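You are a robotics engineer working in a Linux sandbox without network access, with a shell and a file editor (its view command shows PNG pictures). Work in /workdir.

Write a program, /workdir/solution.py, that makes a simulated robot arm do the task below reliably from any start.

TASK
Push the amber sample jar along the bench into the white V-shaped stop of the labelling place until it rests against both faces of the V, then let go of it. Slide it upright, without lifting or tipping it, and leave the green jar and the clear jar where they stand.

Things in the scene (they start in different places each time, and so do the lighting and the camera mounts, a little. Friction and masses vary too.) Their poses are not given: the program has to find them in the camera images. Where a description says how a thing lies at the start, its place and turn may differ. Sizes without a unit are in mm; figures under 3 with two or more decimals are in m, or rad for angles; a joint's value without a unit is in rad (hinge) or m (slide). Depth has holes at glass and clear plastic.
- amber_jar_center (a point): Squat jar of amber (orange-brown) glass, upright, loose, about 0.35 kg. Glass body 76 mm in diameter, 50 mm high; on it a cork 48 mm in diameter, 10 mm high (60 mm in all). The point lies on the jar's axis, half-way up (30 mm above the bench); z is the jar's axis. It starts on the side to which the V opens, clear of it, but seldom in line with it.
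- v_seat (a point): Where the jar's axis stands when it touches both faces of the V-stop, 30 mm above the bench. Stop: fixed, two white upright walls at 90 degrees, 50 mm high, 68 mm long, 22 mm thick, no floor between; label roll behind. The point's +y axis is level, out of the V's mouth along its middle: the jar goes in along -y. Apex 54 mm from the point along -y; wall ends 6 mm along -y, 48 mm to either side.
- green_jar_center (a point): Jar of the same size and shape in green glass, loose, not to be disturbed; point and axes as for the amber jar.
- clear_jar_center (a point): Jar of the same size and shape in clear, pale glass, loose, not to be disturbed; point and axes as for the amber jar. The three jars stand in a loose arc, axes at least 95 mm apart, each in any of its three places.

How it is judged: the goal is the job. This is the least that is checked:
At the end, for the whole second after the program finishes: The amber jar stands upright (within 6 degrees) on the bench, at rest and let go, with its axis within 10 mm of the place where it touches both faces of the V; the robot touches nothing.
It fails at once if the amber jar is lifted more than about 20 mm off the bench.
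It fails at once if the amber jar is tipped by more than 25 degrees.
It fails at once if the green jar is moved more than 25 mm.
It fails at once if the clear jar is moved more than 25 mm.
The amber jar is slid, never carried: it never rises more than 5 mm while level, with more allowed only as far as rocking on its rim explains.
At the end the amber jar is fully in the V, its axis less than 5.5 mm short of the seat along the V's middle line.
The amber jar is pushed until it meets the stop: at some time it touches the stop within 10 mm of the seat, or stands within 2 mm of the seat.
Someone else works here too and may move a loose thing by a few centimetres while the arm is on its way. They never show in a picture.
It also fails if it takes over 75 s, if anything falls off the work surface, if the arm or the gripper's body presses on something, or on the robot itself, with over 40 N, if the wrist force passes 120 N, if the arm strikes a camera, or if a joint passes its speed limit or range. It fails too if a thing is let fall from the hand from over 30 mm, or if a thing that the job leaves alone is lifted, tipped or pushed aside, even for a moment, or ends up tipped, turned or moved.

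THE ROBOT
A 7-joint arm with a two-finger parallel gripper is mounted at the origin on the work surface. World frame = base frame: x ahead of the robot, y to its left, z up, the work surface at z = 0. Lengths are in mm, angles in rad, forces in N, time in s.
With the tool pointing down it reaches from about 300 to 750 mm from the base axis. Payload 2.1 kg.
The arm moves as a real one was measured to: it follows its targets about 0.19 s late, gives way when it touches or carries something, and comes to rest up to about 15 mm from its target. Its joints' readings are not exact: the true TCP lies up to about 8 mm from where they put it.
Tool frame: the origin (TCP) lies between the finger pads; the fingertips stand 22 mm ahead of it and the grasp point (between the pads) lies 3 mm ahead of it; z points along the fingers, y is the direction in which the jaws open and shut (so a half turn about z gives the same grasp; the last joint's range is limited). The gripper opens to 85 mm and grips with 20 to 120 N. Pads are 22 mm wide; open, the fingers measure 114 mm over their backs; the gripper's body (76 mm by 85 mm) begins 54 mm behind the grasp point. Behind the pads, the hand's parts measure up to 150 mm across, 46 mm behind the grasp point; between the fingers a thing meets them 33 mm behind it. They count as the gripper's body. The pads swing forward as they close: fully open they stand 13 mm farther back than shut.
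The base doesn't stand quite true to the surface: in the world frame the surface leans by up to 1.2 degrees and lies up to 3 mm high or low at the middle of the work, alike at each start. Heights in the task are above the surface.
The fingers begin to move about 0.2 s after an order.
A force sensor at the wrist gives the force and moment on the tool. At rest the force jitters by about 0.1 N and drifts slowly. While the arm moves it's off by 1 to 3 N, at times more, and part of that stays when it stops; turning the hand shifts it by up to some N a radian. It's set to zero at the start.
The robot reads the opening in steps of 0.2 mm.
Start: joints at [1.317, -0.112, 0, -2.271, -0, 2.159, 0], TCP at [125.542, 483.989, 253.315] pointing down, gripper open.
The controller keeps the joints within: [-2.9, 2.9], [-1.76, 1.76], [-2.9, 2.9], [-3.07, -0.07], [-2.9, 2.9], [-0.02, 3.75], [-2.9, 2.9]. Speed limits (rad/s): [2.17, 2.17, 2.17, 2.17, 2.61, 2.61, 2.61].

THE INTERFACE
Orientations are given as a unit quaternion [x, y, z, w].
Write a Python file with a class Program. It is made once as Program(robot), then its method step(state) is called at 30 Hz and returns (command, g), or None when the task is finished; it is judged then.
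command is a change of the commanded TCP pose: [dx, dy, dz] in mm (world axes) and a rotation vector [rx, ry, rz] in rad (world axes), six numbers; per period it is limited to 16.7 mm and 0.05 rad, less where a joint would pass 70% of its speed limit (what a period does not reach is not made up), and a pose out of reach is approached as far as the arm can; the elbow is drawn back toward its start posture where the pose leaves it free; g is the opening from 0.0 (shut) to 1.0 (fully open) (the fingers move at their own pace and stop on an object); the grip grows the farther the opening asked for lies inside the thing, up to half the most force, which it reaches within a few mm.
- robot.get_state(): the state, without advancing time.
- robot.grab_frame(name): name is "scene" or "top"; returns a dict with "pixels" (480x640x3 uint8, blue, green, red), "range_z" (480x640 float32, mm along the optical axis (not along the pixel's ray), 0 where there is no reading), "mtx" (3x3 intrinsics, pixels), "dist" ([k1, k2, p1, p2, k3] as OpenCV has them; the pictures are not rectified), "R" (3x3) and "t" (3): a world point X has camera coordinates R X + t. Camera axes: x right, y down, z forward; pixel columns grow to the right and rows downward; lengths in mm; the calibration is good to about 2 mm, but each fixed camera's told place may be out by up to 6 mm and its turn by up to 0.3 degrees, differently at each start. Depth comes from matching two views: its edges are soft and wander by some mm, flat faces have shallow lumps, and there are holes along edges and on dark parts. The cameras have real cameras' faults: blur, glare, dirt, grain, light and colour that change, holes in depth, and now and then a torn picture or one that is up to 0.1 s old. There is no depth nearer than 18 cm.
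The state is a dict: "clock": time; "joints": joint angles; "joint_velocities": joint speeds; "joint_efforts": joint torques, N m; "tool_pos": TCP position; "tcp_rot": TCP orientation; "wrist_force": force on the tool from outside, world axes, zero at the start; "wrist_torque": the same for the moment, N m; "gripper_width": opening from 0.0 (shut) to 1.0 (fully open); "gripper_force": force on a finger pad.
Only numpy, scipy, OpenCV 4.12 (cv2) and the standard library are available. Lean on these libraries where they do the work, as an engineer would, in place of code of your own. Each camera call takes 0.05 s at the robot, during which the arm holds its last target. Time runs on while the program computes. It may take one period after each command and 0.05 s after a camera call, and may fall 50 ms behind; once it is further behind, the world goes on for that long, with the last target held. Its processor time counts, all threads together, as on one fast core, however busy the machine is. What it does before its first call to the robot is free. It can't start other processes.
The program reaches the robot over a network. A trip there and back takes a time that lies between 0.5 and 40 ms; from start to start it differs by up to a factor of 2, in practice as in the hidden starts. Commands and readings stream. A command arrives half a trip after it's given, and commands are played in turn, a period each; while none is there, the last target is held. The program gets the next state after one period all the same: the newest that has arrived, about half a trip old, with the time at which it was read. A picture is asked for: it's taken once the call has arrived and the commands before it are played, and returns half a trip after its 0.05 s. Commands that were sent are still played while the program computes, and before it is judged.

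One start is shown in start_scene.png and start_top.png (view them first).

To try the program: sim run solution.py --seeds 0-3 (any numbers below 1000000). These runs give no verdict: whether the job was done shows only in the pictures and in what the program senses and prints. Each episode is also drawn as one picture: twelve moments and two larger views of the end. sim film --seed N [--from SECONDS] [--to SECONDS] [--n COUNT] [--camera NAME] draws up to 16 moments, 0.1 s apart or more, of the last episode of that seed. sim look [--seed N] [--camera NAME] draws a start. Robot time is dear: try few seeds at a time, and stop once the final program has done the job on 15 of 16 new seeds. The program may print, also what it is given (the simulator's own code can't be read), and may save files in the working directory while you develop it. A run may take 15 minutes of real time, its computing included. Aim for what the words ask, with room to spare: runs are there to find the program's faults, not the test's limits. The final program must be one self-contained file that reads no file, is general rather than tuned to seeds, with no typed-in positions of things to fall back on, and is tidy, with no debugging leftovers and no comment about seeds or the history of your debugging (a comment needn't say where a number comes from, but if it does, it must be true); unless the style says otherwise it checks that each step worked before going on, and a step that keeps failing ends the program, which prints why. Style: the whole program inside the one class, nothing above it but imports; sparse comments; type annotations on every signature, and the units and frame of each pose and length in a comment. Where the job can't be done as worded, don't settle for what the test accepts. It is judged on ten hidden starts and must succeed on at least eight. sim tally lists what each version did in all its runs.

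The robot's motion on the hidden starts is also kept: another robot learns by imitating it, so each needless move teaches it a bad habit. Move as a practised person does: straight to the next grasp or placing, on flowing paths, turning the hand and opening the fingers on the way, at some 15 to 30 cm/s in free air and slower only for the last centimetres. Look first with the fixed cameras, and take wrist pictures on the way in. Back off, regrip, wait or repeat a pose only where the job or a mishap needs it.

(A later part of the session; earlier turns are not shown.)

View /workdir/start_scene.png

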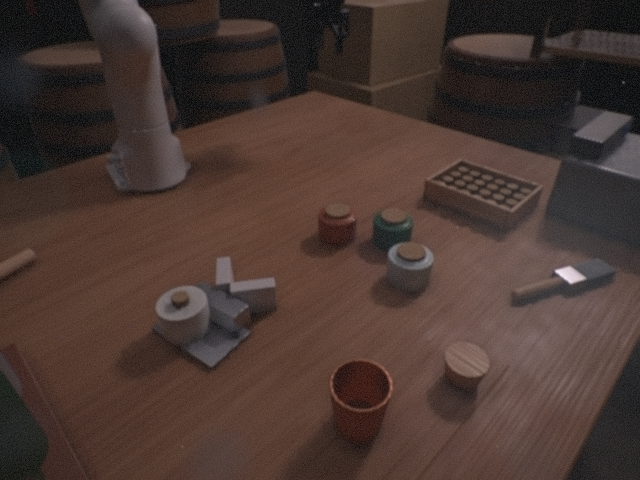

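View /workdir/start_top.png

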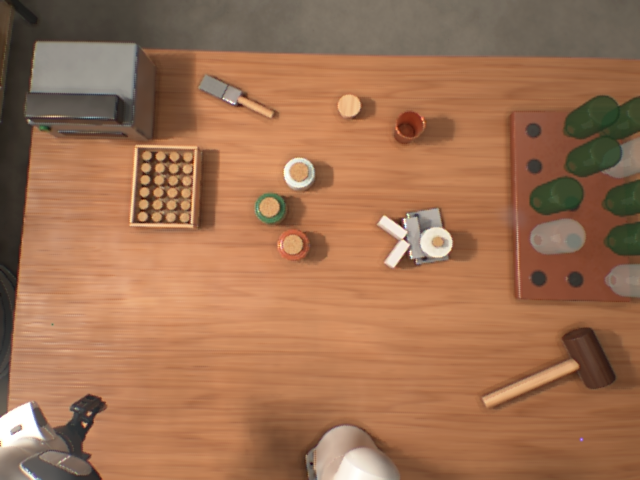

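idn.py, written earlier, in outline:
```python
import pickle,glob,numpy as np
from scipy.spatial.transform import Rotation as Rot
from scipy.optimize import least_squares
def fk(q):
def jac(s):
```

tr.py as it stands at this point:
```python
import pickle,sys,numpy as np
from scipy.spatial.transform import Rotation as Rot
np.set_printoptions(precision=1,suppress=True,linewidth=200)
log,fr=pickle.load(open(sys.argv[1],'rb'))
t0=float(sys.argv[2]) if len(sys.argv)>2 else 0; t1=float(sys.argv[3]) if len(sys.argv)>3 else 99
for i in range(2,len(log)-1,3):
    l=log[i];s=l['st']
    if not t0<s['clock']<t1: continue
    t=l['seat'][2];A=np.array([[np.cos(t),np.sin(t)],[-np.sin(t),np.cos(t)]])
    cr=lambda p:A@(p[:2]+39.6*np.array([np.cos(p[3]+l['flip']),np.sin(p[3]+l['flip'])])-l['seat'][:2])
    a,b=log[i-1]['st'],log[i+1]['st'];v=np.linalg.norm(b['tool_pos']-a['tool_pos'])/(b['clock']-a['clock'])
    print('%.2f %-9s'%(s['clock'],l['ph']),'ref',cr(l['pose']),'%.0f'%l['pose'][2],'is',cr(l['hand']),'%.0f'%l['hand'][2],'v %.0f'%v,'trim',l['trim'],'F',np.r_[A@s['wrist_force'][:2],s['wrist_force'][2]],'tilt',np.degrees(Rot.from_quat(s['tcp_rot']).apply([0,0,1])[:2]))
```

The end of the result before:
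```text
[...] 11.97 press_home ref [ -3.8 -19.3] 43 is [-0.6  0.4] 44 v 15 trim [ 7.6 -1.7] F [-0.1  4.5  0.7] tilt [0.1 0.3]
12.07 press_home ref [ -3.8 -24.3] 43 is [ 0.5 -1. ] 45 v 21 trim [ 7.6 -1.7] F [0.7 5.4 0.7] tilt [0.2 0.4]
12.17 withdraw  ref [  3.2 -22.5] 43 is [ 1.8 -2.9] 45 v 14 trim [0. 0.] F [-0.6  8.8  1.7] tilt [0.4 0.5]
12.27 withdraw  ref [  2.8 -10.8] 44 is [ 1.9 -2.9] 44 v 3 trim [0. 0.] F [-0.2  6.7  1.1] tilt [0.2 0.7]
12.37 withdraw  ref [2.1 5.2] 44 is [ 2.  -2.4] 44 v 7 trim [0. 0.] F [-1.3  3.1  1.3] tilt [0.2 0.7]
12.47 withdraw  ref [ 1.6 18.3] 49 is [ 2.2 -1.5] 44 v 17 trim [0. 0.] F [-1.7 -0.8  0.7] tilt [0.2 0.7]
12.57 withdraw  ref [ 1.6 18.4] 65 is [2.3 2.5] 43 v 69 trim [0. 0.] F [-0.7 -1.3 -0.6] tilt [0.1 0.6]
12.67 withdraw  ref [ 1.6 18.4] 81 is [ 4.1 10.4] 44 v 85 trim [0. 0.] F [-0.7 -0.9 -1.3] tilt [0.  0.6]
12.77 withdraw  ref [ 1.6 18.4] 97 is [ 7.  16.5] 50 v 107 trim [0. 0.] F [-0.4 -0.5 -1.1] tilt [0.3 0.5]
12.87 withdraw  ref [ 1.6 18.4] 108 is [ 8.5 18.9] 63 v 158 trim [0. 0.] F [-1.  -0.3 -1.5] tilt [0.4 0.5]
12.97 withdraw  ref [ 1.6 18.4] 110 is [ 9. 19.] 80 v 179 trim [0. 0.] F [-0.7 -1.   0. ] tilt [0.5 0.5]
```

```bash
cd /workdir; cat > cop.py <<'E'
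import pickle,sys,glob,numpy as np
np.set_printoptions(precision=1,suppress=True,linewidth=200)
for f in sys.argv[1:]:
    log,_=pickle.load(open(f,'rb'));print(f);base=None
    for i,l in enumerate(log):
        if l['ph']!='press_home': base=None; continue
        W=np.mean([np.r_[k['st']['wrist_force'][:2],k['st']['wrist_torque'][2]*1000] for k in log[i-2:i+1]],0)
        if base is None: base=W
        W=W-base;t=l['seat'][2];A=np.array([[np.cos(t),np.sin(t)],[-np.sin(t),np.cos(t)]]);F=A@W[:2]
        p=l['hand'];cr=A@(p[:2]+39.6*np.array([np.cos(p[3]+l['flip']),np.sin(p[3]+l['flip'])])-l['seat'][:2])
        if cr[1]<9 and i%2: print(' %.2f'%l['st']['clock'],cr,F,'M %.0f'%W[2],'cop %.0f'%((W[2]-66.5*F[0])/max(F[1],1)))
E
python3 cop.py data/r*.pkl
cat > idn2.py <<'E'
from idn import *
D=[]
for r in runs:
    t=np.array([s['clock'] for s,c in r]);C=np.array([c for s,c in r]);J=np.array([jac(s) for s,c in r])
    q=np.array([s['joints'] for s,c in r]);qd=np.gradient(q,t,axis=0);qdd=np.gradient(qd,t,axis=0)
    X=np.array([s['tool_pos'] for s,c in r]);Rm=Rot.from_quat([s['tcp_rot'] for s,c in r]);F=np.array([s['wrist_force'] for s,c in r])
    D.append((t,C,J,qd,qdd,X,Rm,F)); print(q[::30,2],q[::30,4])
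def res(x,mode,show=False):
    out=[];raw=[]
    for t,C,J,qd,qdd,X,Rm,F in D:
        c=np.array([np.interp(t-x[0],t,C[:,k]) for k in range(4)]).T
        Rt=Rot.from_euler('xz',np.c_[np.full(len(t),np.pi),c[:,3]])
        e=np.c_[(c[:,:3]-X)/1000,(Rt*Rm.inv()).as_rotvec()]
        sg=np.tanh(qd/0.01)
        dq=sg*x[1:8]/100+qd*x[8:15]+qdd*x[15:22]/100+x[22:29]/100*mode
        r=(e-(J@dq[...,None])[...,0])*[1000,1000,1000,200,200,200]
        m=(abs(qd[:,[1,3,5]])>0.01).all(1)&(np.gradient(t)<0.04); out.append(r[m])
    out=np.vstack(out)
    if show: print(len(out),out.std(0))
    return np.r_[out.ravel(),x[22:29]*.1]
for mode in (0,1):
    r=least_squares(res,np.r_[0.1,np.ones(7)*.5,np.ones(7)*.1,np.zeros(14)],args=(mode,),loss='soft_l1'); print(r.x[0],r.x[1:29].reshape(4,7));res(r.x,mode,True)
E
python3 idn2.py
```

```text
data/r544_-89.pkl
 8.29 [-4.4  7.7] [-0.1  0.3] M 14 cop 19
 8.36 [-4.7  4.4] [0.2 0.6] M 16 cop 6
 8.43 [-5.   1.3] [-0.1  0.8] M 8 cop 14
 8.49 [-4.5  0.3] [1. 3.] M -10 cop -27
 8.56 [-4.4  0.2] [1.1 4.3] M -35 cop -26
 8.62 [-4.3 -0.1] [1.3 5.2] M -47 cop -26
 8.69 [-3.9 -0.7] [2.1 6. ] M -53 cop -32
data/r565_-16.pkl
 6.88 [-5.7  8.2] [ 0.2 -0.1] M 12 cop 0
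 6.94 [-5.7  5.9] [ 0.1 -0.3] M 10 cop 6
 7.01 [-5.7  3.4] [-0.  -0.3] M 10 cop 13
 7.08 [-5.4  1.5] [0.7 1.4] M 2 cop -33
 7.14 [-4.6  1.1] [0.8 2.4] M -25 cop -32
 7.21 [-4.1  0.4] [0.3 2.3] M -36 cop -23
 7.28 [-3.5 -0.3] [0.5 3. ] M -46 cop -26
 7.34 [-2.8 -1.1] [0.9 3.7] M -50 cop -29
 7.41 [-2.1 -1.9] [0.6 5.1] M -69 cop -22
 7.47 [-2.1 -1.9] [-0.5  6.7] M -97 cop -9
data/r597_-181.pkl
 7.35 [3.6 7.7] [1.  0.5] M -30 cop -95
 7.42 [3.6 6.4] [0.8 0.7] M -21 cop -76
 7.48 [3.6 4.9] [0.8 0.9] M -21 cop -72
 7.55 [3.7 3.2] [0.8 1.1] M -33 cop -78
 7.62 [3.9 1.2] [0.8 1.1] M -39 cop -82
 7.68 [ 4. -1.] [0.5 0.8] M -33 cop -66
 7.75 [ 4.2 -3.1] [-0.1  2.2] M -40 cop -15
 7.82 [ 4.1 -3.1] [-0.5  3.8] M -43 cop -2
 7.88 [ 4.2 -3.2] [-0.3  3.6] M -48 cop -8
 7.95 [ 4.2 -3.3] [-0.5  4.4] M -56 cop -5
 8.02 [ 4.2 -3.4] [-0.7  5.1] M -59 cop -3
 8.08 [ 4.3 -3.5] [-0.8  6. ] M -67 cop -2
 8.15 [ 4.3 -3.6] [-1.2  6.9] M -72 cop 1
data/r624_-22.pkl
 7.90 [1.  6.1] [0.2 1.1] M -21 cop -33
 7.97 [1.1 2.8] [0.6 0.9] M -20 cop -60
 8.03 [ 1.1 -0.5] [0.8 1.2] M -18 cop -62
 8.10 [ 0.5 -3. ] [-0.1  3.1] M -25 cop -5
 8.17 [-0.1 -3.6] [-0.8  4.7] M -31 cop 5
 8.23 [-0.6 -4.2] [-1.  5.] M -41 cop 5
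data/r636_-107.pkl
 8.68 [-4.   7.5] [-0.7 -0.2] M 19 cop 66
 8.75 [-4.7  4.5] [-0.8 -0.4] M 21 cop 73
 8.82 [-5.1  2.6] [-0.4  1. ] M 6 cop 36
 8.88 [-5.   2.5] [-0.5  3.2] M -20 cop 3
 8.95 [-4.9  2.4] [-0.7  4. ] M -29 cop 4
 9.02 [-4.8  2.1] [-0.8  4.9] M -52 cop 0
 9.08 [-4.5  1.7] [-0.3  5.7] M -80 cop -11
 11.70 [-3.4  5.8] [0.7 0.4] M 3 cop -46
 11.77 [-2.8  2.6] [1.3 1.7] M 56 cop -19
 11.83 [-1.5  1.7] [1.5 3.5] M 10 cop -27
 11.90 [-1.   1.2] [0.2 4.1] M -48 cop -15
 11.97 [-0.6  0.4] [0.7 5. ] M -59 cop -22
 12.03 [ 0.1 -0.5] [1.1 5.7] M -68 cop -25
data/r642_-134.pkl
 6.67 [-0.2  7.6] [-0.2  0.6] M -2 cop 14
 6.73 [-0.3  4.3] [0.1 0.6] M -3 cop -7
 6.80 [-0.4  1.1] [0.1 0.7] M -4 cop -11
 6.87 [ 0.  -1.1] [0.8 2.4] M -30 cop -36
 6.93 [ 0.6 -1.7] [1.5 3.4] M -45 cop -43
 7.00 [ 0.8 -2.1] [1.4 4.5] M -61 cop -35
 7.07 [ 0.8 -2.2] [1.1 5.7] M -75 cop -26
[ 0.   -0.08 -0.51 -0.49 -0.33 -0.2  -0.13 -0.08 -0.06 -0.05] [-0.   -0.01 -0.15  0.07  0.08  0.12  0.08  0.05  0.05  0.04]
[-0.   -0.1  -0.23 -0.17 -0.13 -0.19 -0.25 -0.24] [-0.   -0.01 -0.04  0.03  0.07  0.15  0.21  0.19]
[ 0.   -0.2  -0.4  -0.28 -0.18 -0.14 -0.14] [ 0.   -0.04  0.06  0.14  0.14  0.11  0.13]
[-0.   -0.2  -0.37 -0.25 -0.15 -0.12] [ 0.   -0.03  0.05  0.17  0.15  0.12]
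[-0.   -0.18 -0.26 -0.16 -0.1  -0.1   0.02] [ 0.   -0.    0.1   0.14  0.1   0.1  -0.02]
[-0.   -0.18 -0.33 -0.25 -0.16 -0.  ] [-0.   -0.03  0.06  0.16  0.14  0.01]
[-0.   -0.13 -0.3  -0.29 -0.16 -0.12 -0.21 -0.26 -0.09] [ 0.   -0.03 -0.06  0.09  0.08  0.09  0.19  0.23  0.06]
0.17461951466246553 [[ 0.22  1.07  0.31  0.83  0.84  0.76  1.06]
 [ 0.05  0.1   0.03  0.11  0.08  0.13  0.06]
 [ 0.34  0.49  0.36  0.26 -0.25  0.64 -0.5 ]
 [ 0.    0.    0.    0.    0.    0.    0.  ]]
691 [3.44 2.34 3.38 1.47 1.63 1.22]
0.17459902609671354 [[-0.05  1.11  0.25  0.79  0.88  0.59  1.16]
 [ 0.04  0.11  0.03  0.11  0.07  0.14  0.06]
 [ 0.33  0.48  0.35  0.23 -0.31  0.57 -0.49]
 [-0.5  -0.37  0.03  0.09  0.25 -0.06 -0.29]]
691 [3.43 2.23 3.35 1.4  1.63 1.25]
```

```bash
cd /workdir; cat > idn3.py <<'E'
from idn import *
D=[]
for r in runs:
    t=np.array([s['clock'] for s,c in r]);C=np.array([c for s,c in r]);J=np.array([jac(s) for s,c in r])
    k=np.r_[True,np.diff(t)>0.01]; r=[x for x,y in zip(r,k) if y];t,C,J=t[k],C[k],J[k]
    q=np.array([s['joints'] for s,c in r]);qd=np.gradient(q,t,axis=0);qdd=np.gradient(qd,t,axis=0)
    X=np.array([s['tool_pos'] for s,c in r]);Rm=Rot.from_quat([s['tcp_rot'] for s,c in r]);F=np.array([s['wrist_force'] for s,c in r])
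    D.append((t,C,J,qd,qdd,X,Rm,F))
def res(x,mode,show=False):
    out=[]
    for t,C,J,qd,qdd,X,Rm,F in D:
        c=np.array([np.interp(t-x[0],t,C[:,k]) for k in range(4)]).T
        Rt=Rot.from_euler('xz',np.c_[np.full(len(t),np.pi),c[:,3]])
        e=np.c_[(c[:,:3]-X)/1000,(Rt*Rm.inv()).as_rotvec()]
        sg=np.tanh(qd/0.01); JT=J.transpose(0,2,1)
        K=np.diag([40,30,50,25,35,25,10.])+JT@np.diag(np.repeat(x[22:24],3)*[400,400,400,15,15,15])@J
        Dm=np.diag(x[8:15])+JT@np.diag(np.repeat(x[24:26],3)*[37,37,37,2,2,2])@J
        tau=sg*x[1:8]+qdd*x[15:22]+(Dm@qd[...,None])[...,0]-(JT[:,:,:3]@F[...,None])[...,0]*x[26]+x[27:34]
        dq=np.linalg.solve(K,tau[...,None])
        r=(e-(J@dq)[...,0])*[1000,1000,1000,200,200,200]
        m=(abs(qd[:,[1,3,5]])>0.01).all(1)&(np.gradient(t)<0.04)&((np.linalg.norm(np.gradient(X,t,axis=0),axis=1)<180)|(mode==0)); out.append(r[m])
    out=np.vstack(out)
    if show: print(len(out),out.std(0))
    return np.r_[out.ravel(),x[27:34]]
for mode in (0,1):
    r=least_squares(res,np.r_[0.1,np.ones(7)*.5,[4,6,5,5,3,2,1.],np.zeros(7),.5,.5,.5,.5,1,np.zeros(7)],args=(mode,),loss='soft_l1'); print(r.x[0],r.x[1:22].reshape(3,7),r.x[22:27],r.x[27:]);res(r.x,mode,True)
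E
python3 idn3.py; python3 tr.py data/r624_-22.pkl 2.4 8.4
```

```text
0.1326784958794746 [[ 0.03  0.74  0.63  0.61  0.71  0.58  0.25]
 [ 4.43  4.84  3.09  4.57  2.87  2.18  0.99]
 [ 0.3   0.46  0.16  0.18 -0.22  0.11 -0.04]] [0.36 0.64 0.2  0.51 0.4 ] [-0.35 -0.47  0.09  0.18 -0.09  0.15 -0.02]
691 [1.51 1.71 1.44 0.94 0.69 0.89]
0.10510290979708385 [[-0.02  0.69  0.14  0.47  0.56  0.56  0.16]
 [ 7.46  5.49 11.03  6.57  4.74  2.26  1.39]
 [ 0.31  0.69  0.49  0.45 -0.12  0.23  0.02]] [0.24 0.25 0.11 0.2  0.3 ] [-0.28 -0.36 -0.04  0.06 -0.18  0.11  0.  ]
386 [1.18 1.68 1.01 0.98 0.47 0.97]
2.48 approach  ref [142.3 251.8] 146 is [ 98.3 275.5] 191 v 276 trim [1.9 2.8] F [0.  0.2 0.2] tilt [ 1.2 -0.5]
2.58 approach  ref [143.8 250.6] 126 is [117.1 260.8] 177 v 275 trim [2.  3.1] F [ 1.4 -0.4  1.9] tilt [ 1.2 -0.6]
2.67 approach  ref [143.8 250.5] 114 is [129.8 250.1] 156 v 263 trim [2.4 4.3] F [ 1.9 -0.9  0.5] tilt [ 0.9 -0.7]
2.77 approach  ref [143.8 250.5] 110 is [133.7 246. ] 132 v 229 trim [3.3 6.5] F [ 0.7 -0.8 -0.8] tilt [-0.1 -1.1]
2.93 descend   ref [141.2 254.9] 106 is [132.5 256.5] 106 v 95 trim [4.9 7.7] F [-0.1  0.3 -1.6] tilt [-0.9 -1.2]
3.03 descend   ref [143.8 250.5] 100 is [135. 260.] 102 v 44 trim [6.3 7.8] F [-0.5  0.3 -1.2] tilt [-0.9 -1.1]
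3.13 descend   ref [143.8 250.5] 100 is [139.  261.4] 103 v 43 trim [7.2 7.1] F [0.1 0.7 0.3] tilt [-0.6 -0.8]
3.23 descend   ref [143.8 250.5] 100 is [142.8 259.7] 102 v 43 trim [7.3 6. ] F [0.2 0.6 0.1] tilt [-0.4 -0.4]
3.33 descend   ref [143.8 250.5] 100 is [144.9 256.9] 101 v 35 trim [7.4 4.5] F [ 0.1 -0.1  0.2] tilt [-0.4 -0.2]
3.43 descend   ref [143.8 250.5] 95 is [145.7 254.6] 99 v 23 trim [7.3 3.3] F [ 0.4  0.2 -0.1] tilt [-0.5 -0. ]
3.53 descend   ref [143.8 250.5] 84 is [145.7 253. ] 99 v 16 trim [7.1 2.5] F [ 0.1 -0.4  0.3] tilt [-0.5  0. ]
3.63 descend   ref [143.8 250.5] 68 is [145.  252.3] 96 v 42 trim [6.8 1.9] F [-0.3  0.3  0.2] tilt [-0.7 -0. ]
3.73 descend   ref [143.8 250.5] 52 is [144.5 252. ] 90 v 98 trim [6.6 1.5] F [ 0.1 -0.3  1. ] tilt [-0.9 -0. ]
3.83 descend   ref [143.8 250.5] 44 is [144.5 251.7] 77 v 153 trim [6.5 1.2] F [0.6 0.2 0.2] tilt [-1.  -0.1]
3.93 descend   ref [143.8 250.5] 43 is [144.  251.2] 60 v 165 trim [6.5 1. ] F [ 0.6  0.3 -0.4] tilt [-1.  -0.1]
4.03 push      ref [142.5 249. ] 43 is [143.  250.6] 46 v 113 trim [6.5 0.9] F [ 0.3 -0.3 -1.2] tilt [-1.1 -0.3]
4.13 push      ref [139.2 245.2] 43 is [142.4 250. ] 39 v 36 trim [6.7 1.1] F [-0.4  0.2 -1.4] tilt [-1.2 -0.3]
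4.23 push      ref [134.  239.2] 43 is [142.9 248.9] 38 v 21 trim [6.8 1.2] F [-0.1  0.3  0.4] tilt [-1.1 -0.3]
4.33 push      ref [127.9 234.6] 43 is [143.9 246.2] 38 v 41 trim [6.2 1.2] F [ 0.5  0.7 -0.2] tilt [-0.8 -0.3]
4.43 push      ref [119.8 229.2] 43 is [143.4 241.2] 37 v 66 trim [4.9 1.4] F [ 0.7  1.1 -0.4] tilt [-0.6 -0.2]
4.53 push      ref [110.5 223.7] 43 is [139.9 235.3] 36 v 75 trim [3.  1.7] F [1.1 3.4 1.2] tilt [-0.5 -0.2]
4.63 push      ref [100.2 218.2] 43 is [134.5 230.8] 36 v 76 trim [0.9 2.1] F [0.4 1.5 0.5] tilt [-0.4 -0.1]
4.73 push      ref [ 89.  212.7] 43 is [127.2 226.7] 36 v 94 trim [-0.8  2.6] F [1.5 0.8 0.3] tilt [-0.2 -0.1]
4.83 push      ref [ 77.3 207.1] 43 is [117.8 221.9] 36 v 111 trim [-2.2  3.1] F [ 1.   0.9 -0.5] tilt [-0.1 -0.2]
4.93 push      ref [ 65.7 201.4] 43 is [106.7 217.1] 35 v 125 trim [-3.1  3.5] F [ 1.6  0.8 -0.2] tilt [-0.1 -0.2]
5.03 push      ref [ 54.6 195.7] 43 is [ 94.6 212.3] 35 v 132 trim [-3.6  3.7] F [ 0.8  0.8 -0.5] tilt [-0.1 -0.2]
5.13 push      ref [ 44.4 189.8] 43 is [ 81.9 207.5] 35 v 136 trim [-3.9  3.7] F [1.5 0.3 0.1] tilt [-0.2 -0.2]
5.23 push      ref [ 35.4 183.9] 43 is [ 69.3 202.4] 35 v 136 trim [-4.1  3.6] F [ 0.9  0.4 -0.1] tilt [-0.3 -0.2]
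5.33 push      ref [ 27.6 178. ] 43 is [ 57.3 196.7] 35 v 132 trim [-4.1  3.4] F [ 0.5  0.5 -0.6] tilt [-0.4 -0.3]
5.43 push      ref [ 20.9 172.1] 43 is [ 46.5 190.8] 35 v 123 trim [-4.2  3.1] F [-0.2  0.4 -0.8] tilt [-0.5 -0.3]
5.60 push      ref [ 15.1 166.1] 43 is [ 31.1 181.2] 35 v 98 trim [-4.1  2.7] F [ 0.5 -0.  -1. ] tilt [-0.7 -0.3]
5.70 push      ref [ 10.2 160. ] 43 is [ 24.5 176.7] 35 v 78 trim [-4.   2.1] F [ 0.4  0.3 -0.7] tilt [-0.8 -0.2]
5.80 push      ref [  6.  153.7] 43 is [ 19.4 172.4] 35 v 75 trim [-3.9  1.5] F [ 0.5  0.8 -0. ] tilt [-0.9 -0.2]
5.90 push      ref [  2.3 147.1] 43 is [ 14.7 167.2] 35 v 83 trim [-3.5  0.9] F [ 0.9  1.4 -1.2] tilt [-0.9 -0.2]
6.00 push      ref [ -0.7 140.1] 43 is [  9.9 160.8] 35 v 91 trim [-3.2  0.5] F [-0.   1.1 -0.4] tilt [-0.9 -0.2]
6.10 push      ref [ -3.3 132.7] 43 is [  5.5 153.4] 35 v 94 trim [-2.9  0.1] F [ 0.7  1.5 -0.7] tilt [-1.  -0.2]
6.20 push      ref [ -5.3 124.6] 43 is [  1.6 145.5] 35 v 95 trim [-2.8 -0.1] F [ 1.2  1.4 -0.8] tilt [-1.1 -0.1]
6.30 push      ref [ -6.7 115.8] 43 is [ -1.7 137.4] 35 v 95 trim [-2.7 -0.3] F [-0.  1. -1.] tilt [-1.1 -0.1]
6.40 push      ref [ -7.6 106.3] 43 is [ -4.4 129. ] 35 v 95 trim [-2.7 -0.3] F [ 0.5  1.  -0.6] tilt [-1.2 -0.1]
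6.50 push      ref [-7.7 96. ] 43 is [ -6.7 120.3] 35 v 98 trim [-2.6 -0.4] F [ 0.2  0.9 -0.6] tilt [-1.2 -0.1]
6.60 push      ref [-7.2 85. ] 43 is [ -8.4 111. ] 35 v 103 trim [-2.4 -0.4] F [-0.4  1.2 -0.5] tilt [-1.3 -0.1]
6.70 push      ref [-6.1 73.4] 43 is [ -9.5 100.9] 36 v 109 trim [-2.2 -0.4] F [ 0.3  1.6 -0.4] tilt [-1.3 -0. ]
6.80 push      ref [-4.4 61.1] 43 is [-9.8 90. ] 36 v 116 trim [-1.8 -0.4] F [ 0.5  0.5 -1.6] tilt [-1.3 -0. ]
6.90 push      ref [-2.3 48.4] 43 is [-10.5  78.7] 36 v 118 trim [-1.3 -0.2] F [-0.   1.2 -1.3] tilt [-1.3  0. ]
7.00 push      ref [-0.6 37.1] 43 is [-11.2  67.1] 36 v 120 trim [-0.5  0.1] F [-0.6  1.6 -1.1] tilt [-1.2  0.1]
7.10 push      ref [-0.  31.6] 43 is [-10.8  55.3] 38 v 120 trim [0.5 0.6] F [-0.6  1.  -1.1] tilt [-0.9  0.1]
7.20 press_home ref [-0.  27.5] 43 is [-9.  44.2] 41 v 113 trim [1.5 1.2] F [-0.2  0.2 -0.9] tilt [-0.4  0.1]
7.30 press_home ref [-0. 20.] 43 is [-6.7 35.4] 43 v 77 trim [2.5 2. ] F [-0.6 -0.  -0. ] tilt [ 0.2 -0. ]
7.40 press_home ref [-0.  13.2] 43 is [-4.4 30.4] 43 v 51 trim [3.4 2.5] F [-0.1  0.6 -0.1] tilt [ 0.4 -0.1]
7.50 press_home ref [-0.   8.1] 43 is [-2.4 26.1] 43 v 51 trim [4.  2.7] F [-0.6  1.2  0.7] tilt [ 0.4 -0.1]
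7.60 press_home ref [-0.   3.1] 43 is [-0.7 21.2] 43 v 54 trim [4.  2.7] F [-0.3  1.4 -0.2] tilt [ 0.5 -0.2]
7.70 press_home ref [-0.  -1.9] 43 is [ 0.3 16.1] 43 v 52 trim [4.  2.7] F [ 0.3  0.9 -0. ] tilt [ 0.5 -0.3]
7.80 press_home ref [-0.  -6.9] 43 is [ 0.8 11.1] 43 v 50 trim [4.  2.7] F [-0.4  1.4  0.2] tilt [ 0.5 -0.3]
7.90 press_home ref [ -0.  -11.9] 43 is [1.  6.1] 43 v 49 trim [4.  2.7] F [-0.   1.2  0.5] tilt [ 0.5 -0.4]
8.00 press_home ref [ -0.  -16.9] 43 is [1.1 1.2] 43 v 50 trim [4.  2.7] F [0.6 1.7 0.2] tilt [ 0.5 -0.4]
8.10 press_home ref [ -0.  -21.9] 43 is [ 0.5 -3. ] 43 v 23 trim [4.  2.7] F [-1.1  4.8  2.2] tilt [ 0.4 -0.3]
8.20 press_home ref [ -0.  -26.9] 43 is [-0.4 -3.9] 43 v 11 trim [4.  2.7] F [-1.   5.5  0.9] tilt [ 0.1 -0.2]
8.30 withdraw  ref [  4.6 -28.4] 43 is [-0.8 -4.7] 43 v 4 trim [0. 0.] F [-1.5  7.8  1.6] tilt [-0.2 -0. ]
```

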